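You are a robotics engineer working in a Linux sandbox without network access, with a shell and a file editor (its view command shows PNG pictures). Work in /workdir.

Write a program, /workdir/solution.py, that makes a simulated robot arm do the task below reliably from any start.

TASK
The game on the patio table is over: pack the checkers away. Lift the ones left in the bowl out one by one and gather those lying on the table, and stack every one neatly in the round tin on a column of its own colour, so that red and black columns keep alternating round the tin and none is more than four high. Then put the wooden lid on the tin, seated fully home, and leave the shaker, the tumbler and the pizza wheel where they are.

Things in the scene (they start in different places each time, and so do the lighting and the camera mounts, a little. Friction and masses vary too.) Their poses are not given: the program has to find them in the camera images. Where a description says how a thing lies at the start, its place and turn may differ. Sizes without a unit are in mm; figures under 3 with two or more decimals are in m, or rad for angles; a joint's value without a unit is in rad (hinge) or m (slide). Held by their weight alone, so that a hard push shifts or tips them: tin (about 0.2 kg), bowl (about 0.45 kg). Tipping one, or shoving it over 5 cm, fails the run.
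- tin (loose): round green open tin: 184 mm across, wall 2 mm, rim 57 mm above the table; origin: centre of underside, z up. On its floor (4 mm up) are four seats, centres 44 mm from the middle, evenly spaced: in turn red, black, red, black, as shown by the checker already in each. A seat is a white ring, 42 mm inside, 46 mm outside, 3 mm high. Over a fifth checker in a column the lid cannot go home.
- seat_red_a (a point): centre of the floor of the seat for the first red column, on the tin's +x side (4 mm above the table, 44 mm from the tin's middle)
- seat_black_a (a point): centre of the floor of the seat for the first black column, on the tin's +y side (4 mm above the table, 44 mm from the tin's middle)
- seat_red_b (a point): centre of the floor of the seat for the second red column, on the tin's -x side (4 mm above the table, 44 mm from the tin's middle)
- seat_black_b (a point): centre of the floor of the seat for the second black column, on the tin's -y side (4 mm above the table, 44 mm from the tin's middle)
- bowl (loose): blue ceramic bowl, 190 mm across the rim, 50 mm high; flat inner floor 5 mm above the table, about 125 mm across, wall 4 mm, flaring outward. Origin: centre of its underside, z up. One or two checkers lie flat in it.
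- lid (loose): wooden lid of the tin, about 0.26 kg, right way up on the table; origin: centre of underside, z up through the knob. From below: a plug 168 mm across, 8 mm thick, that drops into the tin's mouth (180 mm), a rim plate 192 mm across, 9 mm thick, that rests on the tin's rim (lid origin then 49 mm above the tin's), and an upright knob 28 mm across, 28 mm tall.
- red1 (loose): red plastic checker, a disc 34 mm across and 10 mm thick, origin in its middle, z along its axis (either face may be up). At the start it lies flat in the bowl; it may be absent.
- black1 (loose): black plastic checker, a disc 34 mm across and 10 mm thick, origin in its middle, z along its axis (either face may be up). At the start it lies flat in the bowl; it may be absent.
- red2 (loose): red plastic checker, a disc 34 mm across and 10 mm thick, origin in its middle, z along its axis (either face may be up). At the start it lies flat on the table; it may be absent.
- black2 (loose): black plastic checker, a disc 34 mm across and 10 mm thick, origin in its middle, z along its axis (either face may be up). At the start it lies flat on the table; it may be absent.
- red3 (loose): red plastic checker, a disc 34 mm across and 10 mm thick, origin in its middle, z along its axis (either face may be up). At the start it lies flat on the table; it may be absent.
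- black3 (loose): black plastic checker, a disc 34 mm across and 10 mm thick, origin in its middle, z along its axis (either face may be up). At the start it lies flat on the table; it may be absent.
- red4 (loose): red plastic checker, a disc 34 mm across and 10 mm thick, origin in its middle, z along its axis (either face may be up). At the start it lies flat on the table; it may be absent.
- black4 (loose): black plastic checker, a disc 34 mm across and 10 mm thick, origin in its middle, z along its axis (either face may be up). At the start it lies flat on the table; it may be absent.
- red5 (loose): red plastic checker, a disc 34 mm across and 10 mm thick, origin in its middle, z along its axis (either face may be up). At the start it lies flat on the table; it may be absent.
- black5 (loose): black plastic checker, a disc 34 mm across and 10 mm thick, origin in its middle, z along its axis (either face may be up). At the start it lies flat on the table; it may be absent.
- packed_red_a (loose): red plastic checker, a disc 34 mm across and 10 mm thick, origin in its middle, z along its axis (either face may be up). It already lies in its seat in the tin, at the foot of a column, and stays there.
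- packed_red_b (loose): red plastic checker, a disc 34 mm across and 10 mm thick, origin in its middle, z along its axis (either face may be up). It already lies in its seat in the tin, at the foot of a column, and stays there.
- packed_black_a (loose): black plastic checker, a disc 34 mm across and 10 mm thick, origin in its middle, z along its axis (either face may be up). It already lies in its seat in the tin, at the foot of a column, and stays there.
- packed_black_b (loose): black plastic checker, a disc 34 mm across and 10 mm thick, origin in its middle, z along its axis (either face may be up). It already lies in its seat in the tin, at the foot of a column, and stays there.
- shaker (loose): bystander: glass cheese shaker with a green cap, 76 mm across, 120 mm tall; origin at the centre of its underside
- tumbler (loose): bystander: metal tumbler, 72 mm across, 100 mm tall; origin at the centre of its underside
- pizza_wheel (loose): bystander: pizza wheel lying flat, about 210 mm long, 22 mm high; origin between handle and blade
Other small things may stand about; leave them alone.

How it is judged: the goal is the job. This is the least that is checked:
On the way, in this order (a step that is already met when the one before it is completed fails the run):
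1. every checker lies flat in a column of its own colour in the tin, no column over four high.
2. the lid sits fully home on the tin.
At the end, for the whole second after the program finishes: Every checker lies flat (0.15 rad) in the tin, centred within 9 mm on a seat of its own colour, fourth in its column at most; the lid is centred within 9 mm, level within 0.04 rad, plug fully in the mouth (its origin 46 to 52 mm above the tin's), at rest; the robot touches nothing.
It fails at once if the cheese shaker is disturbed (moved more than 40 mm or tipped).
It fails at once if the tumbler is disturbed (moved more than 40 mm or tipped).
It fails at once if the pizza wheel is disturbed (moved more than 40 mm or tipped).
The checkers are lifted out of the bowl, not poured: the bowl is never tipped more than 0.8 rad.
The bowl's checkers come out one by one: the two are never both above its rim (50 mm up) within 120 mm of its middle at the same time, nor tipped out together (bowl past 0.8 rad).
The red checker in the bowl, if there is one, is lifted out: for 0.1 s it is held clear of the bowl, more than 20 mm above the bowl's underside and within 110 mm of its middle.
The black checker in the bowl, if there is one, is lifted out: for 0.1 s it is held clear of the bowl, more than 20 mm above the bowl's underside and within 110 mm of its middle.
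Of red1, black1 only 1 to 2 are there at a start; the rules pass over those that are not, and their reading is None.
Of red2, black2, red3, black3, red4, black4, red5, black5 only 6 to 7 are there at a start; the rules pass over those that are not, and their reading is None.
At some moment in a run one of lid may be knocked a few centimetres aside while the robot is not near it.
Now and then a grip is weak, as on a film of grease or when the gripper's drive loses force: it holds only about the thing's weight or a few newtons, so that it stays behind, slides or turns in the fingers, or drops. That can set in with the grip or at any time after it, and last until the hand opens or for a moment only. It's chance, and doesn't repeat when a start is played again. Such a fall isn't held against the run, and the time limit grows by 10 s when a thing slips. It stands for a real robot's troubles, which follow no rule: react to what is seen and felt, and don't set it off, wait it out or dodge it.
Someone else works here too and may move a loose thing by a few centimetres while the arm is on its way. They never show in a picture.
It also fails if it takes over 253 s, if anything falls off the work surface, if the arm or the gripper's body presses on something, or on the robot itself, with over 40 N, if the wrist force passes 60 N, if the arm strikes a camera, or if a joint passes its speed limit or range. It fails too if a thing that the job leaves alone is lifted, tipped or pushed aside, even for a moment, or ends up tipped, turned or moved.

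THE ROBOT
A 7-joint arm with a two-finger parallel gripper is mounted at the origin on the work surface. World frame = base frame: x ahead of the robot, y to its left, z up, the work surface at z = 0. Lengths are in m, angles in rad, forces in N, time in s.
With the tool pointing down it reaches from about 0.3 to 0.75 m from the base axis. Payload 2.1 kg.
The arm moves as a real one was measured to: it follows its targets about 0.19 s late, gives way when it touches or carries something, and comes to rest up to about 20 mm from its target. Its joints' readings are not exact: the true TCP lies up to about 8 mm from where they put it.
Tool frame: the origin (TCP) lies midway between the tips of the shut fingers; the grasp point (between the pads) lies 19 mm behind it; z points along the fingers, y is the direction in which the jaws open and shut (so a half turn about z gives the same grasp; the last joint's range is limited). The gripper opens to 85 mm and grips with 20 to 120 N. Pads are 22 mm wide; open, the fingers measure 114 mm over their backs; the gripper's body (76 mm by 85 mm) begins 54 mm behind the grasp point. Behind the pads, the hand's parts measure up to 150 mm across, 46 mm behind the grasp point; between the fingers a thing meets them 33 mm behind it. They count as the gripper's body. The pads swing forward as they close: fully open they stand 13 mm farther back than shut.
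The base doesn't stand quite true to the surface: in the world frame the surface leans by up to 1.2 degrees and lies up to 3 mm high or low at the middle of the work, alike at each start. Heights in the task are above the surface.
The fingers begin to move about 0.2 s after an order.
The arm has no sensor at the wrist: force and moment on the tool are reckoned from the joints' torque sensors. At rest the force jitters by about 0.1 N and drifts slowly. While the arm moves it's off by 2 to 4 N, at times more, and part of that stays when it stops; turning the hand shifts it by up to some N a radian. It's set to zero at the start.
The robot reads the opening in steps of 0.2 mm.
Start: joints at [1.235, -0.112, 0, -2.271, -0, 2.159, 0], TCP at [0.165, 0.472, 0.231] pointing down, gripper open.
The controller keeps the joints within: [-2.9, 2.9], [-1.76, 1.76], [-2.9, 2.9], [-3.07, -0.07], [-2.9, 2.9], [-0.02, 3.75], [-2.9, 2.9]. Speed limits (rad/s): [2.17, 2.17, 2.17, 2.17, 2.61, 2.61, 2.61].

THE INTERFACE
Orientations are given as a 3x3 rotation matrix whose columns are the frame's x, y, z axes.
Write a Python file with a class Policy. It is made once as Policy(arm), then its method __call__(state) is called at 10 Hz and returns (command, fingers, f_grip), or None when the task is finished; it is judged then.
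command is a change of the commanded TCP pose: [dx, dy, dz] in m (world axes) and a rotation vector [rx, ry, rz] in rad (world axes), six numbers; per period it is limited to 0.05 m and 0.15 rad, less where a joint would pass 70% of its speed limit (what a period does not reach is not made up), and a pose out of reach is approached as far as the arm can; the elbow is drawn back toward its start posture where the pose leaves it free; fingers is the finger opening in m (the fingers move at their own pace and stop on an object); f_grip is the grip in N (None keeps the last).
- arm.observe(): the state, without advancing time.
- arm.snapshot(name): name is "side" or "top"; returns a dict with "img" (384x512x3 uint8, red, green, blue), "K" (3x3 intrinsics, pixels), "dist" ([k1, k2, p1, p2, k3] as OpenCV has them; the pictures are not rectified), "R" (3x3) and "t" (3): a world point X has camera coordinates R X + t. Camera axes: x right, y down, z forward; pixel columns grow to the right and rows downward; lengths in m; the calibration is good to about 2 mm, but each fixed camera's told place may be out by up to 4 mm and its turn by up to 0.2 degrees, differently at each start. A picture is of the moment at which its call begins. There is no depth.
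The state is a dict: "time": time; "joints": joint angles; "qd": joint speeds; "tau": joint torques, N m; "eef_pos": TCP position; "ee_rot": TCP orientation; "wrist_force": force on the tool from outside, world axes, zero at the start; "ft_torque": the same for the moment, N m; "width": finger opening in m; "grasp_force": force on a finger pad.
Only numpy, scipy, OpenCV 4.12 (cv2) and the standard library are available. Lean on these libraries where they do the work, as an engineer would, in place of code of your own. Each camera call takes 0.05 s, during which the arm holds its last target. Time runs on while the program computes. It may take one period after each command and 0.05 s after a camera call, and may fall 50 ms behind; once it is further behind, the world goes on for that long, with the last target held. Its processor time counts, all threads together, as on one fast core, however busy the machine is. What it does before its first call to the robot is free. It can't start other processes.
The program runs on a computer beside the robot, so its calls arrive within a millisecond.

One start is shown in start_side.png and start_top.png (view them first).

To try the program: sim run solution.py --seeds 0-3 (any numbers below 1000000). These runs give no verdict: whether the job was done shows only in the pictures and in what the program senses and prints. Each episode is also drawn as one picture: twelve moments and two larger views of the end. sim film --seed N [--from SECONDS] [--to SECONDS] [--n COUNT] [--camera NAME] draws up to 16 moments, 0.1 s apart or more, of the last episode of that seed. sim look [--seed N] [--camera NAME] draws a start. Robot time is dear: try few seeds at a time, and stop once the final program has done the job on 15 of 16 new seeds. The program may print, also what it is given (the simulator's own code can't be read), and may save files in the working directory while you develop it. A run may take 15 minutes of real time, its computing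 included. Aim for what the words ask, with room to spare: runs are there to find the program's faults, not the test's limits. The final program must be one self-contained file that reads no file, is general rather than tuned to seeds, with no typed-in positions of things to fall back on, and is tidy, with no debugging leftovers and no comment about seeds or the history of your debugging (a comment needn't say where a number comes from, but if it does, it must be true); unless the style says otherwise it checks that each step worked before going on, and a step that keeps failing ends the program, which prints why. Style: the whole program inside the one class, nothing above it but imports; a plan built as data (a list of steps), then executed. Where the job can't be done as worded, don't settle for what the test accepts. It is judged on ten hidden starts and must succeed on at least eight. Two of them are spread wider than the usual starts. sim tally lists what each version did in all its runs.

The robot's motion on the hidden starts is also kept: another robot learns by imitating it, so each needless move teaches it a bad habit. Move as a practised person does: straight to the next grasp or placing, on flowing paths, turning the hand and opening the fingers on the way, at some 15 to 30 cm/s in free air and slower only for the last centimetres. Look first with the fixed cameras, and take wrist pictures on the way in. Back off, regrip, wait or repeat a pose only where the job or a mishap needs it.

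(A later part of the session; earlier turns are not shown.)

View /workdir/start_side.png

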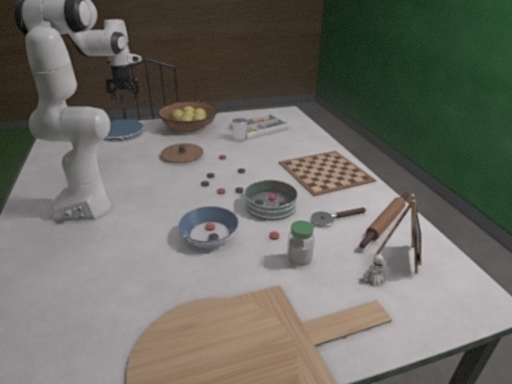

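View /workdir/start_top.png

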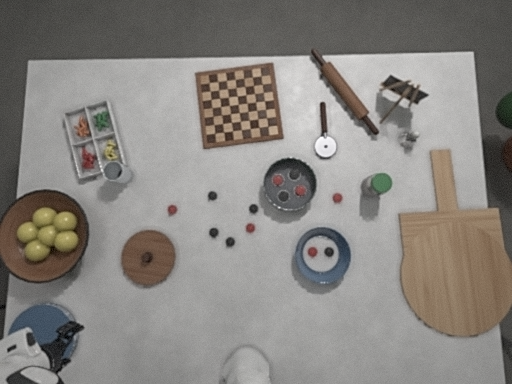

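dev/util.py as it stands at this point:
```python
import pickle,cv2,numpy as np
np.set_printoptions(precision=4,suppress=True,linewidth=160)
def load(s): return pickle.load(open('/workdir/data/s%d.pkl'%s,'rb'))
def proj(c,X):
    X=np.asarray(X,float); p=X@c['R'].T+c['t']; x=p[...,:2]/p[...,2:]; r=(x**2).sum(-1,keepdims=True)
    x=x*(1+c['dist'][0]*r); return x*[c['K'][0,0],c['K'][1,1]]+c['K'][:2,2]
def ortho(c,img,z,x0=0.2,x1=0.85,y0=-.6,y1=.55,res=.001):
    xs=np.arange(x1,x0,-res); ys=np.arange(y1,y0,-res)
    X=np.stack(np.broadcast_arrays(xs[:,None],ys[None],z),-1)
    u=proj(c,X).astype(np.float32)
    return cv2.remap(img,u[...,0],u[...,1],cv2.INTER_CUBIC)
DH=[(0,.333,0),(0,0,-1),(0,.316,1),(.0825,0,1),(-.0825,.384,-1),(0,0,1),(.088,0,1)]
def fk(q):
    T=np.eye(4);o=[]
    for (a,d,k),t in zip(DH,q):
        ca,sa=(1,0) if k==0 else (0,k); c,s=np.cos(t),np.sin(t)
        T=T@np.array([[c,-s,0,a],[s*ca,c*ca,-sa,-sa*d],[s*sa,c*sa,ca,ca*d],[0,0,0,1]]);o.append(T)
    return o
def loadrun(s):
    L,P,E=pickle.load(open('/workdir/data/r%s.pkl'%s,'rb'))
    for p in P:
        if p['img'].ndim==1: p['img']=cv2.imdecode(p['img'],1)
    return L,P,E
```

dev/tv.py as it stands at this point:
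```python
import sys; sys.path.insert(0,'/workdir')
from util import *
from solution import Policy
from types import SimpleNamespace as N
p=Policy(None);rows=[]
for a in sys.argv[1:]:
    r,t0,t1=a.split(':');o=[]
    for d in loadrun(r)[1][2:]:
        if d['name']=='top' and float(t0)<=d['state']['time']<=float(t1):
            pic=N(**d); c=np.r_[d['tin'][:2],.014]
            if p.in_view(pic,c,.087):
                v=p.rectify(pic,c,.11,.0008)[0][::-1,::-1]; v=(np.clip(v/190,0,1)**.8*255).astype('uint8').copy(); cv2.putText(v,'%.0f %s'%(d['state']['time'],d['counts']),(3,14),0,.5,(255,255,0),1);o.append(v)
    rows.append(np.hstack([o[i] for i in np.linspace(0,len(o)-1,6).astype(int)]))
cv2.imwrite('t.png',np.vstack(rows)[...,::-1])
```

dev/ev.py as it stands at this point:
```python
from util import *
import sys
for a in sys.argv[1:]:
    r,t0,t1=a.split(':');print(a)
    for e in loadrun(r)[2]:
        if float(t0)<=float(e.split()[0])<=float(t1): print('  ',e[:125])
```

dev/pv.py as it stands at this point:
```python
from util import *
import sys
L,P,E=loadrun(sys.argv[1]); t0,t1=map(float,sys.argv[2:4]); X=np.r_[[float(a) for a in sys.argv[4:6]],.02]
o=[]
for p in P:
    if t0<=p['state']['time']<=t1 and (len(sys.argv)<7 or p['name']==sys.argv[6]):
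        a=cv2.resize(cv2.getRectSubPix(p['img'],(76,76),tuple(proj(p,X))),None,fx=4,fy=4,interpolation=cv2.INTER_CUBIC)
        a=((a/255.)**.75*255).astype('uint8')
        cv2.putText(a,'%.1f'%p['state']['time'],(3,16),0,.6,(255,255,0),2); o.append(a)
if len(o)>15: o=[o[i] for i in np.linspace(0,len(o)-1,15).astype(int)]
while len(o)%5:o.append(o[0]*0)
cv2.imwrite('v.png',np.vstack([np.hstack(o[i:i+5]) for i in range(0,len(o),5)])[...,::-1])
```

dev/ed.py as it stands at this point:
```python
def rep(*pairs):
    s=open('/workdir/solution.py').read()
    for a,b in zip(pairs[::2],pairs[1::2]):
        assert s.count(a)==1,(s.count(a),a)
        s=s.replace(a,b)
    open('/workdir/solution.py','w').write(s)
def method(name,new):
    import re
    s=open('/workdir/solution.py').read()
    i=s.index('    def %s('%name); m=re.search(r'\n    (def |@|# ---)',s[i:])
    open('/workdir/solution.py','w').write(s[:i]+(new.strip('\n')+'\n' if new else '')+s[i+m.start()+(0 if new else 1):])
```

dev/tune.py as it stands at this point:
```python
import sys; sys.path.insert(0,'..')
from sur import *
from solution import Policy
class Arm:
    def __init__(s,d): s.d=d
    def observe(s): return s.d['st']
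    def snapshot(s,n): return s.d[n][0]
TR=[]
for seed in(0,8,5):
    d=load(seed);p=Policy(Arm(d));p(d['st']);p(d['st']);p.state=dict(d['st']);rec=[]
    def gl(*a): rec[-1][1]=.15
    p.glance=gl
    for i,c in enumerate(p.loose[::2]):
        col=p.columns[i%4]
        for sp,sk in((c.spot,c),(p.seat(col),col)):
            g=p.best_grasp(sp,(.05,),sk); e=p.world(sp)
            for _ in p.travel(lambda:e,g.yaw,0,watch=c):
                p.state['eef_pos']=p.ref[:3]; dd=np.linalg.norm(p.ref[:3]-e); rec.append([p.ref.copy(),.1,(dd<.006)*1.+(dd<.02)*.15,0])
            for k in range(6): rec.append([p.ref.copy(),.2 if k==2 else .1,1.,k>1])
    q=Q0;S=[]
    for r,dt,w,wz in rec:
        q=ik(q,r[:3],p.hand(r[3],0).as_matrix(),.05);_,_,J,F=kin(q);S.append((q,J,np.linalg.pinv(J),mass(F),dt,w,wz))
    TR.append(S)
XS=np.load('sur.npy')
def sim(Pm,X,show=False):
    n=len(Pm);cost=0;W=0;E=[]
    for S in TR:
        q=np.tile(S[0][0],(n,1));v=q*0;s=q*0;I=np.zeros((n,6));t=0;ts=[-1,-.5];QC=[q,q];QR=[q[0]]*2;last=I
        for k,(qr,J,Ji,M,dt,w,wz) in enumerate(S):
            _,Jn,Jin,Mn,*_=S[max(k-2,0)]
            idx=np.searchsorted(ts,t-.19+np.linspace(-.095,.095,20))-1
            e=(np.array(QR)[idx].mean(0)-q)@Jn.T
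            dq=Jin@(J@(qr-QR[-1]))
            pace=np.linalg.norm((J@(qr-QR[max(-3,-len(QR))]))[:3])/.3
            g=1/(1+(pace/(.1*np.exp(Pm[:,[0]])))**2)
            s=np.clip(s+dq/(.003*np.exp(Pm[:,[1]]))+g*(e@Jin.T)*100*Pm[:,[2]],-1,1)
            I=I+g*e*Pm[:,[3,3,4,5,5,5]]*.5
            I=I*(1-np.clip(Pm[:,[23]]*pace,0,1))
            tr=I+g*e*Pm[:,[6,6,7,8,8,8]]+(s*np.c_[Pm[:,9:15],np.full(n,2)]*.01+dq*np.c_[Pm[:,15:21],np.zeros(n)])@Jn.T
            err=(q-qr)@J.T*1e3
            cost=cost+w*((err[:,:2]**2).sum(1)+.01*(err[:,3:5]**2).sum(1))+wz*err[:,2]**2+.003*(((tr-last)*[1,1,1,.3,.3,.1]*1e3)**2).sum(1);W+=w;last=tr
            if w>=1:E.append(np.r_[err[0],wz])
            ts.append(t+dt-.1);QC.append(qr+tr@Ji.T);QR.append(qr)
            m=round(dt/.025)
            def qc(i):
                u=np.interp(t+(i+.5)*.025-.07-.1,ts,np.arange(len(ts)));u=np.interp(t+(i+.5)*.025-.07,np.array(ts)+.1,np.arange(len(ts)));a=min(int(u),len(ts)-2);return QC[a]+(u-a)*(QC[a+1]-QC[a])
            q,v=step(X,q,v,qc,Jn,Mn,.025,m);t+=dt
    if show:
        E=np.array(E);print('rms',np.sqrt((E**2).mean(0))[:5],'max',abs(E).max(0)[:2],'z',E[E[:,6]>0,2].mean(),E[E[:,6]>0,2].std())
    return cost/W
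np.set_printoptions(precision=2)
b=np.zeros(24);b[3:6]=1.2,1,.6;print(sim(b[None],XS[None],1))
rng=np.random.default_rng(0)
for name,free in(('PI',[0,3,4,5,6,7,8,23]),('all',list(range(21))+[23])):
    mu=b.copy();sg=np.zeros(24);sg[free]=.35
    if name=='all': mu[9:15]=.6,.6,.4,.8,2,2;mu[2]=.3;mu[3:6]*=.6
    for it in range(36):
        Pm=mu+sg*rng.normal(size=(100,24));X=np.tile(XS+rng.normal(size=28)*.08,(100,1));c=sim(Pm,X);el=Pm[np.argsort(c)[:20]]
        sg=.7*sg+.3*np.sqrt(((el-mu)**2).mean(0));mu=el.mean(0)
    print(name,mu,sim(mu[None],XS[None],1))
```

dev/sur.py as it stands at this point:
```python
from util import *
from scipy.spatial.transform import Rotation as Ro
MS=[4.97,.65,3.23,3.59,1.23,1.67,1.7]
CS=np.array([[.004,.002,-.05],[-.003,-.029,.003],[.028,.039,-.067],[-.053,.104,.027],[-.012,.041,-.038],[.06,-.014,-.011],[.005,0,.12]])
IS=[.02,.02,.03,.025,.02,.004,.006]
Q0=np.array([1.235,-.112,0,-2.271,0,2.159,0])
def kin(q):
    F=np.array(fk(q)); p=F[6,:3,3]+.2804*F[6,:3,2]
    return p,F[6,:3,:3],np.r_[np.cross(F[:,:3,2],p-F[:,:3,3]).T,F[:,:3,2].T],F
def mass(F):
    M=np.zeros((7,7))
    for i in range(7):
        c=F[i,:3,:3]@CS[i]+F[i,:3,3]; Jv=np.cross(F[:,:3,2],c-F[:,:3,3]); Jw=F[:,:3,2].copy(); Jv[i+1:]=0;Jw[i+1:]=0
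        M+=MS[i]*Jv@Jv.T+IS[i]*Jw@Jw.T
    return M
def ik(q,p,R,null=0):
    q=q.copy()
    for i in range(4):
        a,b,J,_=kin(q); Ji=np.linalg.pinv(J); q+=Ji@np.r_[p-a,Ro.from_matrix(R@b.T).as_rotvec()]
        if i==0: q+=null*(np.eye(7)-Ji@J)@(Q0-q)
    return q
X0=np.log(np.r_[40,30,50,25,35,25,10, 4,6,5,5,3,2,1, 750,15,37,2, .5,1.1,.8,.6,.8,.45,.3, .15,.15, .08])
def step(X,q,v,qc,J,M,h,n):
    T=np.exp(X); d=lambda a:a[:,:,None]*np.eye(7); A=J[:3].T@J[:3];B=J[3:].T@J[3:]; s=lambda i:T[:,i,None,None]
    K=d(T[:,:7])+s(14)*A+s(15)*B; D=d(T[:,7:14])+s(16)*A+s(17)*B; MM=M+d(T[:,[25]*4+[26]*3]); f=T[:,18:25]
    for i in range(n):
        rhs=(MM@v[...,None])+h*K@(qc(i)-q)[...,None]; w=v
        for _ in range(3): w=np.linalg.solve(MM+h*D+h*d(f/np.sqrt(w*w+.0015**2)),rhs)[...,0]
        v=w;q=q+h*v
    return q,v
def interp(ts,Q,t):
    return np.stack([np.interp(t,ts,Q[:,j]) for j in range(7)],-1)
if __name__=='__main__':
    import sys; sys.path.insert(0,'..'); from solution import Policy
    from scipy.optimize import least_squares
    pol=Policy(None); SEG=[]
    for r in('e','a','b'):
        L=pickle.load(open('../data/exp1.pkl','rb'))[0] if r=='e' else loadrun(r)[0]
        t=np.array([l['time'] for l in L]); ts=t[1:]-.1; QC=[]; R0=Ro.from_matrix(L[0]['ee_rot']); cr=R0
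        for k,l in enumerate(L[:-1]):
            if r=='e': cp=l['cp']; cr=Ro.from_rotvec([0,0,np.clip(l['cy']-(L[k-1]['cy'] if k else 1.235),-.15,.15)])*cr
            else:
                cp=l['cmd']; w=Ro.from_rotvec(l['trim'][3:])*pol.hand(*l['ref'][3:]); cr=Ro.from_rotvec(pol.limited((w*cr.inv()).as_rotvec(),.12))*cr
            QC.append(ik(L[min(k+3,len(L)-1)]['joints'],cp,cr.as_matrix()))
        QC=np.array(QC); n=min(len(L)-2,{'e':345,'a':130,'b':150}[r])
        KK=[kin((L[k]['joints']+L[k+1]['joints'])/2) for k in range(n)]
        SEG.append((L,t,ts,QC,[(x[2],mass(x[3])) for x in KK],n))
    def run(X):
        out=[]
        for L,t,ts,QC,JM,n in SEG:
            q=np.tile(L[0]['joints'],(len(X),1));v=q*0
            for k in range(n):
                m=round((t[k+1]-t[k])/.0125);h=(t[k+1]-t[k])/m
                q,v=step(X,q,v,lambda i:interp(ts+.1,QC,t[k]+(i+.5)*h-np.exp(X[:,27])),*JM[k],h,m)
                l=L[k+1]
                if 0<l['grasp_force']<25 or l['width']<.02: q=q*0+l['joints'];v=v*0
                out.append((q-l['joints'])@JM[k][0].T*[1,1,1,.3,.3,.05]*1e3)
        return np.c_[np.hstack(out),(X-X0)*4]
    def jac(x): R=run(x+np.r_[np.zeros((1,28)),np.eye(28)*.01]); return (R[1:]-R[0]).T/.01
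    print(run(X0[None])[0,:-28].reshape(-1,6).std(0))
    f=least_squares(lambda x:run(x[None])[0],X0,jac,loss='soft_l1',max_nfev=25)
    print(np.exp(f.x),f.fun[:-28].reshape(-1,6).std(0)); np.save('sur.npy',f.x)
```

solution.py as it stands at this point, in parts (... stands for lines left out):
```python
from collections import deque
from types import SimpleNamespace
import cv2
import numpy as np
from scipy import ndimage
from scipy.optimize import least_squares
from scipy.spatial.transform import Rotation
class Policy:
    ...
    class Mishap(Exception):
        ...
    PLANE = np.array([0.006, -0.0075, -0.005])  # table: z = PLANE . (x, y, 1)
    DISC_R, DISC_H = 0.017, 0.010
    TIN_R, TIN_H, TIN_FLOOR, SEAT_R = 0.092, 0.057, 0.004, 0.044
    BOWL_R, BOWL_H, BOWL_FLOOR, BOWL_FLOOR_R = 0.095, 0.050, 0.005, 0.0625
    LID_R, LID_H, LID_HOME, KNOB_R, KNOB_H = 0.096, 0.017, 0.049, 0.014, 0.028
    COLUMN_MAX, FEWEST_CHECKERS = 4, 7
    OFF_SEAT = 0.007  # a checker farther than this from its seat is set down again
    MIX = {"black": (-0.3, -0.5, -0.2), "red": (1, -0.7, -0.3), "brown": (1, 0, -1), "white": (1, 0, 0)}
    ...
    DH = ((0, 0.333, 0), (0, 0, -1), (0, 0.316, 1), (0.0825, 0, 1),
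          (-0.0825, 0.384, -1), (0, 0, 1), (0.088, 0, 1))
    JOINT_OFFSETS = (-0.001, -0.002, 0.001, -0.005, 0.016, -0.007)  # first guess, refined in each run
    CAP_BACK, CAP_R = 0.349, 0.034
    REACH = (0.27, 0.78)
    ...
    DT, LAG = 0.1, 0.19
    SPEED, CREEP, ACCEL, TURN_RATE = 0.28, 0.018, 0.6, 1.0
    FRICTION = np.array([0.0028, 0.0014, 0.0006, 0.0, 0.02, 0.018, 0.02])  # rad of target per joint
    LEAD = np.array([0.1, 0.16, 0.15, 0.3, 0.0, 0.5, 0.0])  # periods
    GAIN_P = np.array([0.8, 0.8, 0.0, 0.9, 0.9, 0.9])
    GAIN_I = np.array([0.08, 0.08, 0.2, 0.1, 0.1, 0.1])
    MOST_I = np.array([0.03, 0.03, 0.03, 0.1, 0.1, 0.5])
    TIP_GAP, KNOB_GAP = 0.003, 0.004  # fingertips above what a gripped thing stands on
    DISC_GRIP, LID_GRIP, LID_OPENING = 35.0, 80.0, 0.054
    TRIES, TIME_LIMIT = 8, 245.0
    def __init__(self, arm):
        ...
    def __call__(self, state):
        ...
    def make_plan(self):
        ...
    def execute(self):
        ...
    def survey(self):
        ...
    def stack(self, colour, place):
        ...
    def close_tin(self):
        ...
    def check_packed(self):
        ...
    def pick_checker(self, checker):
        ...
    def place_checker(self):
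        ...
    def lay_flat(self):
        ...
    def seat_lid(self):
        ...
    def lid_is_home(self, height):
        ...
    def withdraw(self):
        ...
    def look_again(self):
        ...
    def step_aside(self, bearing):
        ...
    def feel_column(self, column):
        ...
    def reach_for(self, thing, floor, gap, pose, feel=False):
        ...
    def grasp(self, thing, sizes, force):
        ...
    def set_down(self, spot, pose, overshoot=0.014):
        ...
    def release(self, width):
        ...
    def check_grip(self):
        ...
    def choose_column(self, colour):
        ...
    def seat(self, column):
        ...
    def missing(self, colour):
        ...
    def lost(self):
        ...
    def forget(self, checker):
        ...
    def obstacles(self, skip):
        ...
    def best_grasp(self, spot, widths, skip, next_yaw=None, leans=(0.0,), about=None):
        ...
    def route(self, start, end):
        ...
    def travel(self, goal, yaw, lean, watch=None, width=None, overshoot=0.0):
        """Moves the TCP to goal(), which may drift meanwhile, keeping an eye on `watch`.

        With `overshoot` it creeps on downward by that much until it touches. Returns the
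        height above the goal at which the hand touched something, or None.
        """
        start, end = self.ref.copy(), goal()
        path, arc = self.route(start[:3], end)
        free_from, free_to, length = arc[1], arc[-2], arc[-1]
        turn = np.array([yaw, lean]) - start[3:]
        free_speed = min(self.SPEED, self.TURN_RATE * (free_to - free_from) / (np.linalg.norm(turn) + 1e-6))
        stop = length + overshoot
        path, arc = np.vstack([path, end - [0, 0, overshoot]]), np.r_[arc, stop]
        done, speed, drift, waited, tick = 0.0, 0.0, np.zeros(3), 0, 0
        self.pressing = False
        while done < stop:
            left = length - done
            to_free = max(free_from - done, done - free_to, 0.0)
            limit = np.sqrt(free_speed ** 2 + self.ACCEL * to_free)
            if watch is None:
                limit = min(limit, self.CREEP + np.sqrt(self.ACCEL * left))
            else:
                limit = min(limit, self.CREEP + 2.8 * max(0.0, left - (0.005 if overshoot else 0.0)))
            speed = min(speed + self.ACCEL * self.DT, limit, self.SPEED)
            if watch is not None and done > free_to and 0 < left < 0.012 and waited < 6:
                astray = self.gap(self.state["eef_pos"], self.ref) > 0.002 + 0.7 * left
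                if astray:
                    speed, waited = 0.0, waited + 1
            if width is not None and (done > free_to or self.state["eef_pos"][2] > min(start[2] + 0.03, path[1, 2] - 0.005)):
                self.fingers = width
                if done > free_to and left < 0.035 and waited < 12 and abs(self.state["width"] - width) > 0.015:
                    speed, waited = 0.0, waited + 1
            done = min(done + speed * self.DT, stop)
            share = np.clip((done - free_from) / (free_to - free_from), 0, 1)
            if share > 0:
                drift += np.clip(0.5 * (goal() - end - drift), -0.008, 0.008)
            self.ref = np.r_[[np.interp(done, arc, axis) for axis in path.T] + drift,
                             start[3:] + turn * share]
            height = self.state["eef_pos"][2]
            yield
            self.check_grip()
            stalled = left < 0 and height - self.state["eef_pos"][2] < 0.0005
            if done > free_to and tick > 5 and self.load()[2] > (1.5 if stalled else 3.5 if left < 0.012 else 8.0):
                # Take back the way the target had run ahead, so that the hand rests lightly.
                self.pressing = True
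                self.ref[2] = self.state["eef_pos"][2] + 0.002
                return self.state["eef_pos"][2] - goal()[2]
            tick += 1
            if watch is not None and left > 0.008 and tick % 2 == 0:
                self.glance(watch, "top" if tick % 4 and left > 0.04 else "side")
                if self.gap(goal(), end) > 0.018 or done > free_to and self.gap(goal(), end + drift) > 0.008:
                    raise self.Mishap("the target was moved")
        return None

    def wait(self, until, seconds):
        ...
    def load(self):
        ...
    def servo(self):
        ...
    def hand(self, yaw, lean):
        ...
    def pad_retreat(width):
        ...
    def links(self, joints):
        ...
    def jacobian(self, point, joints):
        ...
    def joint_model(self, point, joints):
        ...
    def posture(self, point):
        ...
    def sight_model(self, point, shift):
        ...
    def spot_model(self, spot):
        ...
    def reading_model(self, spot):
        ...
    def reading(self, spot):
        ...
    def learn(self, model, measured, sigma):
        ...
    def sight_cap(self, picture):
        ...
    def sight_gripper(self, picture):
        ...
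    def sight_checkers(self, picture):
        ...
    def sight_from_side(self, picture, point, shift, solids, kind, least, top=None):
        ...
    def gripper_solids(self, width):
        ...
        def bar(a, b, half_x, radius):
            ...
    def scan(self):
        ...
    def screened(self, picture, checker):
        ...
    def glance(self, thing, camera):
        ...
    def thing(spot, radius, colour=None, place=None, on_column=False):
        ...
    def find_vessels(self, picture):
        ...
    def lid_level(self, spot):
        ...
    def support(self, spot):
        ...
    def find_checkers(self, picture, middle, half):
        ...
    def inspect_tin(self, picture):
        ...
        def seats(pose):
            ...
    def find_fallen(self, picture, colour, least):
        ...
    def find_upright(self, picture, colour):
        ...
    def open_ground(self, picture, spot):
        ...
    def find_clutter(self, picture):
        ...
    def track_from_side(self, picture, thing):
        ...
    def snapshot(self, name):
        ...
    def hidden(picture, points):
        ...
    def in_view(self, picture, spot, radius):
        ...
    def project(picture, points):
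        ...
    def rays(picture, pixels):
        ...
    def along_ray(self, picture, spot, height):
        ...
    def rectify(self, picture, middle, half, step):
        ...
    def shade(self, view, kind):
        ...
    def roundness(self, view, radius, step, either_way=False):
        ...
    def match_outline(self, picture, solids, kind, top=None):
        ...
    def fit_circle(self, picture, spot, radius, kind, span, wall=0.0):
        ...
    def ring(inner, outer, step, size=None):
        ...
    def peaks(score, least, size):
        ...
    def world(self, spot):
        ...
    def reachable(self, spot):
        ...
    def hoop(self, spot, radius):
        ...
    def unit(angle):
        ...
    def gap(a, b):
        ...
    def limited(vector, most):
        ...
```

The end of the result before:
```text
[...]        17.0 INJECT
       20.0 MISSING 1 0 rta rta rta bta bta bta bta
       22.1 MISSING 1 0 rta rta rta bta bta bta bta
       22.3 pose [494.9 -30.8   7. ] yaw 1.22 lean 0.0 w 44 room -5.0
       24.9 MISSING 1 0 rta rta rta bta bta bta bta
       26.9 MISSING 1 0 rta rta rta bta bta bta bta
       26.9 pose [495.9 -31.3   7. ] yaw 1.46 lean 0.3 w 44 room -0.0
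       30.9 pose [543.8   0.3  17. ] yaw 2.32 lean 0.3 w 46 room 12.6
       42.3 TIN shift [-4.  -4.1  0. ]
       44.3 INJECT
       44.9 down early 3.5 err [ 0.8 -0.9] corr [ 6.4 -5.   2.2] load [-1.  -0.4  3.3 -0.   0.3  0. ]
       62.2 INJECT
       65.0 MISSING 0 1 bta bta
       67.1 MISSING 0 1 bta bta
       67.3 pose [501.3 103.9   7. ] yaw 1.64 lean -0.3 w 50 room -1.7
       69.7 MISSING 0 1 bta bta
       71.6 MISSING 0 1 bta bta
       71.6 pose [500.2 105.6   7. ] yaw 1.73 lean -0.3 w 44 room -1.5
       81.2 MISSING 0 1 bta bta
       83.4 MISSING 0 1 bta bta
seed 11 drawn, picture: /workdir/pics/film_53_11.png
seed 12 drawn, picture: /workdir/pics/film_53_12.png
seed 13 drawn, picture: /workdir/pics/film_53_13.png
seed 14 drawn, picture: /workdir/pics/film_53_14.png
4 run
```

```bash
cd /workdir/dev; cat > tv.py <<'E'
import sys; sys.path.insert(0,'/workdir')
from util import *
from solution import Policy
from types import SimpleNamespace as N
p=Policy(None);o=[]
for a in sys.argv[1:]:
    r,*ts=a.split(':');P=[d for d in loadrun(r)[1][2:] if d['name']=='top' and p.in_view(N(**d),np.r_[d['tin'][:2],.014],.07)]
    for t in ts:
        d=min(P,key=lambda d:abs(d['state']['time']-float(t)));c=np.r_[d['tin'][:2],.024]
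        v=p.rectify(N(**d),c,.13,.0009)[0][::-1,::-1]; v=(np.clip(v/190,0,1)**.8*255).astype('uint8').copy(); cv2.putText(v,'%s: %.0f %s'%(r,d['state']['time'],d['counts']),(3,14),0,.5,(0,0,255),2);o.append(v)
while len(o)%6:o.append(o[0]*0)
cv2.imwrite('t.png',np.vstack([np.hstack(o[i:i+6]) for i in range(0,len(o),6)])[...,::-1])
E
python3 tv.py 11:12:21:30:46:55:99 12:19:42:52:63:72:104 13:19:30:40:50:68:80 14:22:42:67:72:83:110; python3 ev.py 11:15:24 11:36:64 12:63:76 13:30:45|grep -v -e scan -e MISS
```

View /workdir/dev/t.png

```text
11:15:24
   15.8 INJECT
   16.4 pose [498.6  30.5  14. ] yaw 1.82 lean 0.0 w 0 room 13.0
   18.5 pose [507.1 192.    3. ] yaw 1.80 lean 0.0 w 56 room 11.0
   20.7 close black table [-2.1 -0.4  3. ]
   20.8 COLS r1[-0.   0.9] b1*[-0.5 -0.7] r1[0.8 0.9] b2*[ 1.4 -0. ]
   21.1 held [-0.   0.   1.5] 32.0 34.7
   21.1 pose [498.6  30.5  17. ] yaw 1.82 lean 0.0 w 46 room 8.1
   23.7 down early -0.3 err [ 0.2 -0.8] corr [10.7 -2.3  2.4] load [-0.7  1.7  5.2 -0.   0.4 -0. ]
   24.0 pose [408. 253.   3.] yaw 1.75 lean 0.0 w 56 room 11.0
11:36:64
   36.2 down early 3.0 err [0.8 1.3] corr [10.4 -3.6  2.5] load [-0.5 -1.4  2.5  0.   0.2  0. ]
   36.5 pose [201.4 651.5   3. ] yaw 1.03 lean 0.0 w 56 room 11.0
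   41.8 touch innov [2.3]
   42.6 close black table [ 0.8 -2.  -3.7]
   42.7 COLS r1[0.6 1.2] b3[-0.6 -0.1] r1[ 0.7 -0.2] b3*[ 0.1 -0.5]
   46.3 pose [202.4 652.7   3. ] yaw 1.11 lean 0.0 w 56 room 11.0
   50.1 close black table [ 0.9 -1.5  4.2]
   55.3 pose [498.6  30.5  34. ] yaw 1.10 lean 0.0 w 0 room 12.5
   60.4 pose [513.4 -56.2  34. ] yaw 1.09 lean 0.0 w 0 room 13.0
   63.0 pose [202.6 653.4   3. ] yaw 1.11 lean 0.0 w 56 room 11.0
12:63:76
   63.2 pose [543.4  77.1   7. ] yaw -1.14 lean 0.3 w 44 room 0.7
   66.7 close black tin [-0.3 -0.5  1.7]
   67.2 held [1.8 0.  3.7] 9.4 40.5
   67.2 pose [400. 100.   0.] yaw -1.12 lean 0.0 w 50 room 13.0
   70.0 down early -3.6 err [-0.2  0.5] corr [ 7.9 -2.4  2.3] load [-3.1 -0.5  6.9 -0.3  0.5  0.1]
   74.4 pose [ 410.8 -196.6    3. ] yaw -0.61 lean 0.0 w 56 room 11.0
13:30:45
   30.4 pose [609.  -61.7   7. ] yaw 0.78 lean 0.0 w 44 room -5.1
   33.9 close red tin [-1.2 -0.7 -2.1]
   34.2 held [ 2.4  0.  -2.3] 31.6 35.9
   34.2 pose [645.3 -63.1  17. ] yaw 1.66 lean 0.0 w 46 room 8.9
   36.9 down early 6.0 err [-0.7 -1.2] corr [ 1.6 -4.6  2.8] load [-1.8  0.2  3.5 -0.1  0.3 -0.1]
   37.2 pose [435.8  98.7   3. ] yaw 1.66 lean 0.0 w 56 room 11.0
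   39.9 close red table [-0.9  0.   4.5]
   40.0 COLS r2*[0.1 2. ] b1[-1.4  0.9] r2[0.5 4.6] b1[1.9 3.5]
   40.3 held [-0.4  0.   2.7] 31.6 35.0
   40.3 pose [639.8  24.7  27. ] yaw 1.72 lean 0.0 w 46 room 8.1
   43.1 down early -0.6 err [-0.4 -1.5] corr [ 1.9 -4.4  2.9] load [-0.1  0.1  2.6  0.   0.2  0.1]
   43.4 pose [411.6 160.8   3. ] yaw 1.65 lean 0.0 w 56 room 11.0
```

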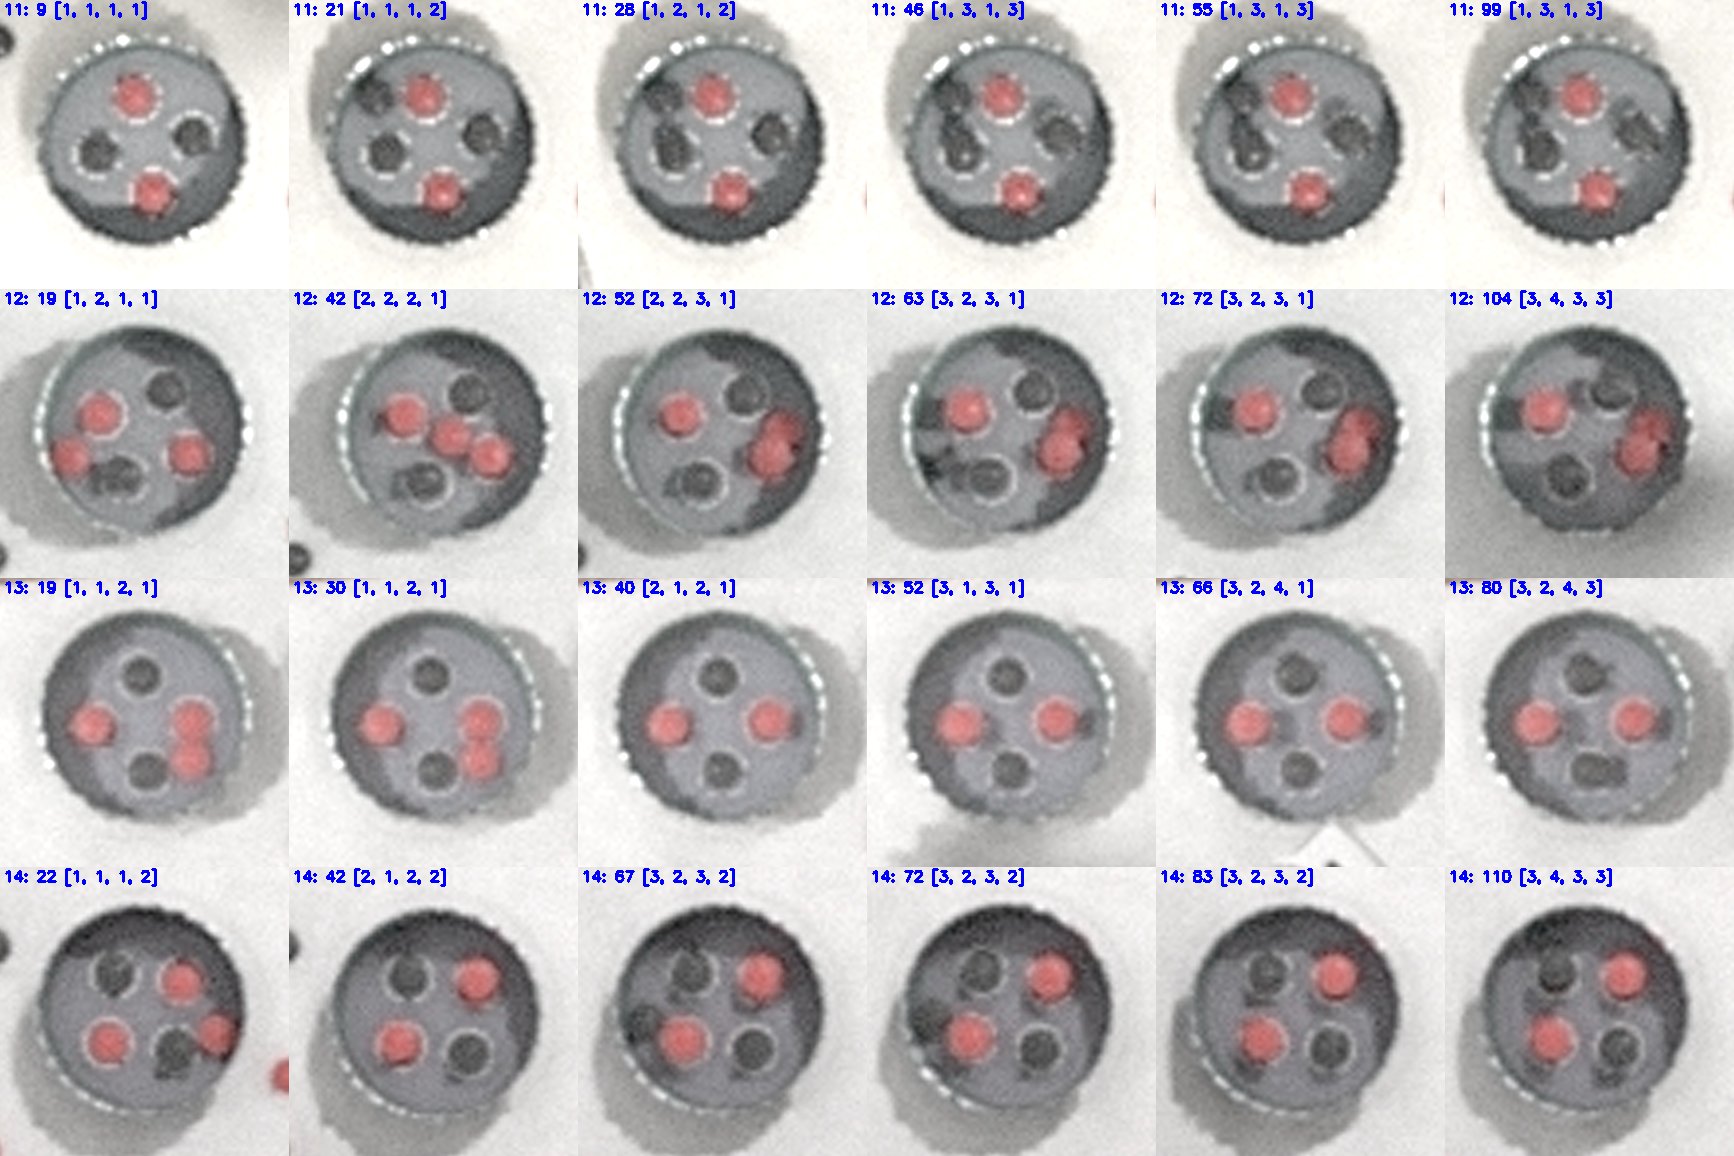

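```bash
cd /workdir/dev; python3 ev.py 12:41:58; python3 pv.py 12 44 52 .58 .0 side
```

View /workdir/dev/v.png

```text
12:41:58
   41.8 COLS r2[ 0.8 -0.7] b2[-0.   0.4] r2*[ 1.9 -0.2] b1[-0.   0.2]
   41.8 TIN shift [0.6 6.6 0. ]
   41.8 MISSING 1 0 rta bta bta bta bta
   42.1 pose [576.4   9.8   7. ] yaw 0.34 lean 0.0 w 56 room 2.8
   46.2 close red tin [-1.5 -0.2 -3.5]
   46.3 scan bta rti rta bta bta bta
   46.6 held [ 0.8 -0.   0.4] 31.8 34.7
   46.6 pose [555.8 -26.6  27. ] yaw 1.15 lean 0.0 w 46 room 8.4
   49.4 down early 1.2 err [ 2.3 -0.9] corr [ 7.1 -6.1  2.3] load [ 0.4  0.6  3.  -0.5  0.1 -0.2]
   49.5 scan bta rta bta bta bta
   49.7 pose [531.7 212.4   3. ] yaw 2.06 lean 0.0 w 56 room 10.8
   52.3 close red table [-2.1  0.6  3.6]
   52.4 COLS r2[ 0.8 -1.7] b2[ 0. -0.] r3*[ 1.2 -3.7] b1[-0.1  0.2]
   52.4 TIN shift [-3.4 -0.2  0. ]
   52.4 scan bta rta bta bta bta
   52.7 held [1.9 0.  2.6] 31.8 34.7
   52.7 pose [591.9  51.8  27. ] yaw 1.05 lean 0.0 w 46 room 7.3
   55.5 down early -0.5 err [-1.1  0.6] corr [ 7.2 -6.1  2.5] load [-2.1  0.6 10.3  1.   0.8  0.1]
   55.6 scan bta bta bta bta
   55.8 pose [464.5 154.4   3. ] yaw 1.68 lean 0.0 w 56 room 11.0
```

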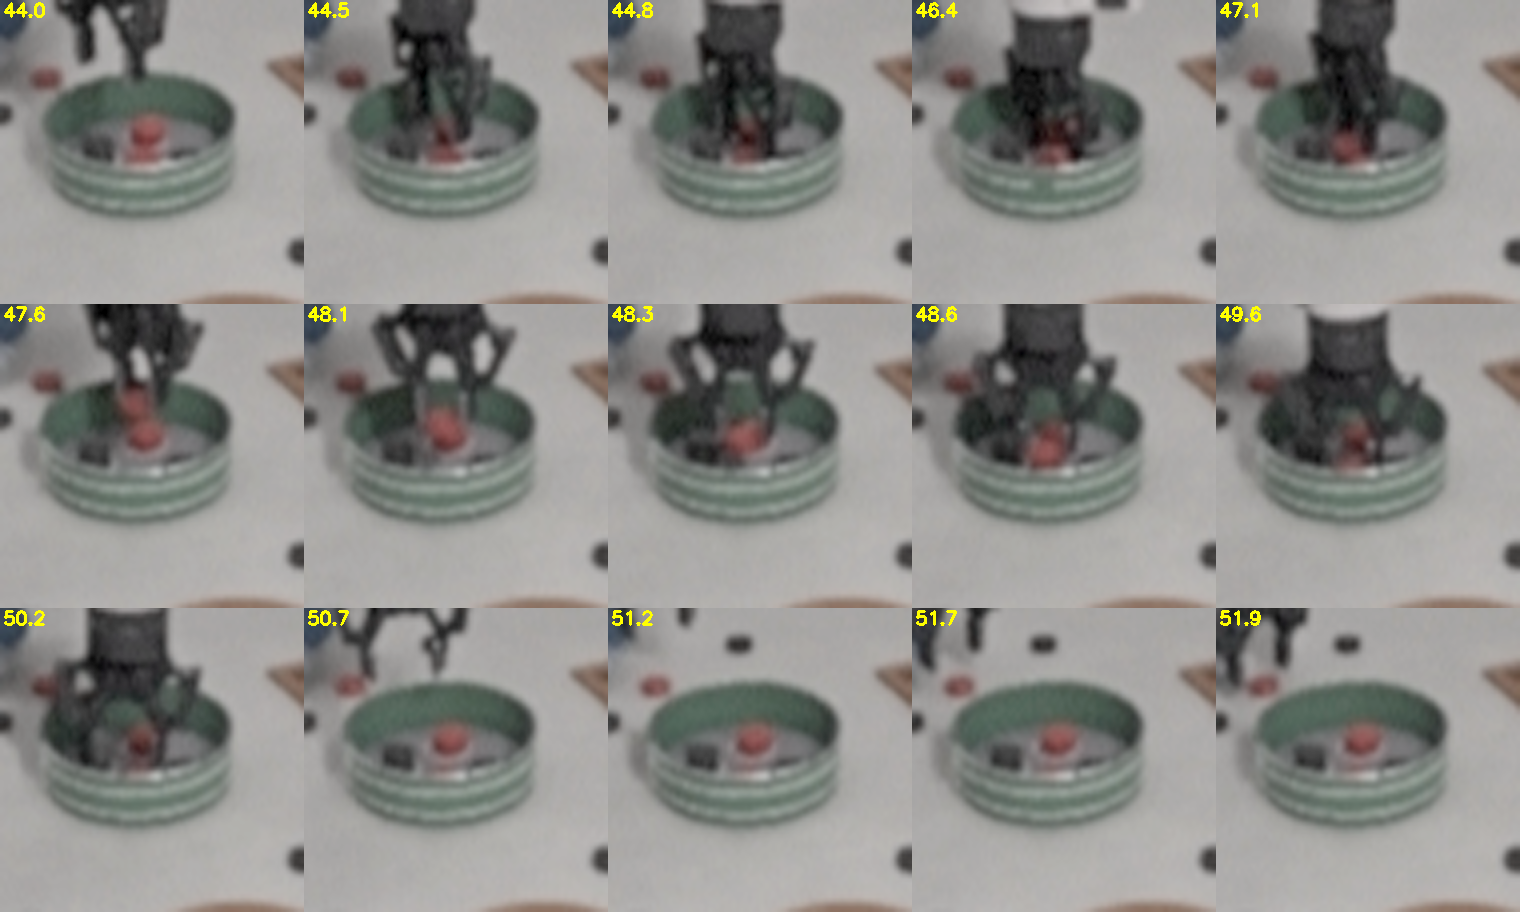

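```bash
cd /workdir/dev; cat > dep.py <<'E'
from util import *
import sys
R=[]
for r in sys.argv[1:]:
    L=loadrun(r)[0]
    for k in range(1,len(L)-12):
        if L[k-1]['fingers']==0 and .04<L[k]['fingers']<.053 and L[k]['grasp_force']>20:
            P=np.array([l['eef_pos']-L[k]['eef_pos'] for l in L[k:k+16]]); z=np.maximum.accumulate(P[:,2]); j=L[k]['ee_rot'][:,1]
            d=np.array([np.interp(.008,z,P[:,i]) for i in range(3)]); R.append([*d[:2]*1e3,abs(d@j)*1e3])
R=np.array(R);print('departure',len(R),R.mean(0),R.std(0),abs(R).max(0))
E
python3 dep.py 4 5 6 7 8 9 10; sed -i "s/for r in('e','a','b'):/for r in('e','b','7','8','4'):/; s/'b':150}/'b':150,'7':300,'8':300,'4':300}/" sur.py; OPENBLAS_NUM_THREADS=1 python3 sur.py; python3 - <<'E'
from ed import *
rep('''            speed = min(speed + self.ACCEL * self.DT, limit, self.SPEED)
''','''            if start[2] < 0.09:  # ease straight up, away from what is between or beside the fingers
                limit = min(limit, 0.04 + 3.5 * done)
            speed = min(speed + self.ACCEL * self.DT, limit, self.SPEED)
''')
s=open('tune.py').read()
s=s.replace("g=p.best_grasp(sp,(.05,),sk); e=p.world(sp)","g=p.best_grasp(sp,(.05,),sk); e=p.world(sp); s0=p.ref[:3].copy()")
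s=s.replace("(dd<.006)*1.+(dd<.02)*.15,0]","(dd<.006)*1.+(dd<.02)*.25+(p.gap(s0,p.ref)<.0003 and s0[2]<.1)*1.,0]")
s=s.replace("for name,free in(('PI',[0,3,4,5,6,7,8,23]),('all',list(range(21))+[23])):","b=np.array([-.92,.51,.2,.16,.4,.2,.8,0,.9,.28,.14,.06,0,2,1.8,.1,.16,.15,.3,0,.5,0,0,0]);print(sim(b[None],XS[None],1))\nfor name,free in(('x',list(range(21))),)*2:").replace("sg[free]=.35","sg[free]=.2").replace("range(36)","range(45)")
open('tune.py','w').write(s)
E
OPENBLAS_NUM_THREADS=1 python3 tune.py 2>/dev/null
```

```text
departure 60 [-2.9589 -0.3412  2.0894] [1.2286 1.2478 1.3945] [6.177  6.0859 8.485 ]
[5.9176 5.0603 4.9802 2.9354 3.5501 0.3564]
[ 97.4589 186.6955 196.6255  52.6621 260.1879 258.1492 293.0809  19.858   37.4608  31.9985  14.639   28.3499  20.3039  36.8481 447.2385   2.8786  20.0833
   0.2312   1.3864   2.1599   2.1247   2.2704   5.0052   7.4462   5.6205   1.2272   1.7152   0.0787] [1.6514 2.216  2.2115 2.5302 1.8949 0.3351]
rms [ 7.93  4.28 11.82  7.61 13.53] max [23.39 12.12] z -2.3868532510236027 2.040086522252041
[87.88]
rms [ 1.77  1.39 13.28  4.02  4.12] max [5.71 5.06] z -0.032742355481594175 1.3571339098656652
[8.08]
rms [ 1.51  0.99 13.96  3.84  6.28] max [7.5  5.13] z 0.41551852717984344 1.3747811501961014
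x [-0.95  0.49  0.13  0.11  0.29  0.06  0.53  0.15  0.61  0.09 -0.12  0.02  0.22  1.51  2.21  0.2   0.26  0.07  1.08  0.21  0.41  0.    0.    0.  ] [5.79]
rms [ 1.47  1.11 13.82  3.86  6.06] max [6.38 4.66] z 0.1958565875157701 1.3018257312934645
x [-1.06  0.85 -0.16  0.11  0.28  0.12  0.76  0.24  0.6   0.1  -0.11  0.01  0.22  1.73  2.33  0.22  0.28  0.06  1.01  0.1   0.32  0.    0.    0.  ] [5.71]
```

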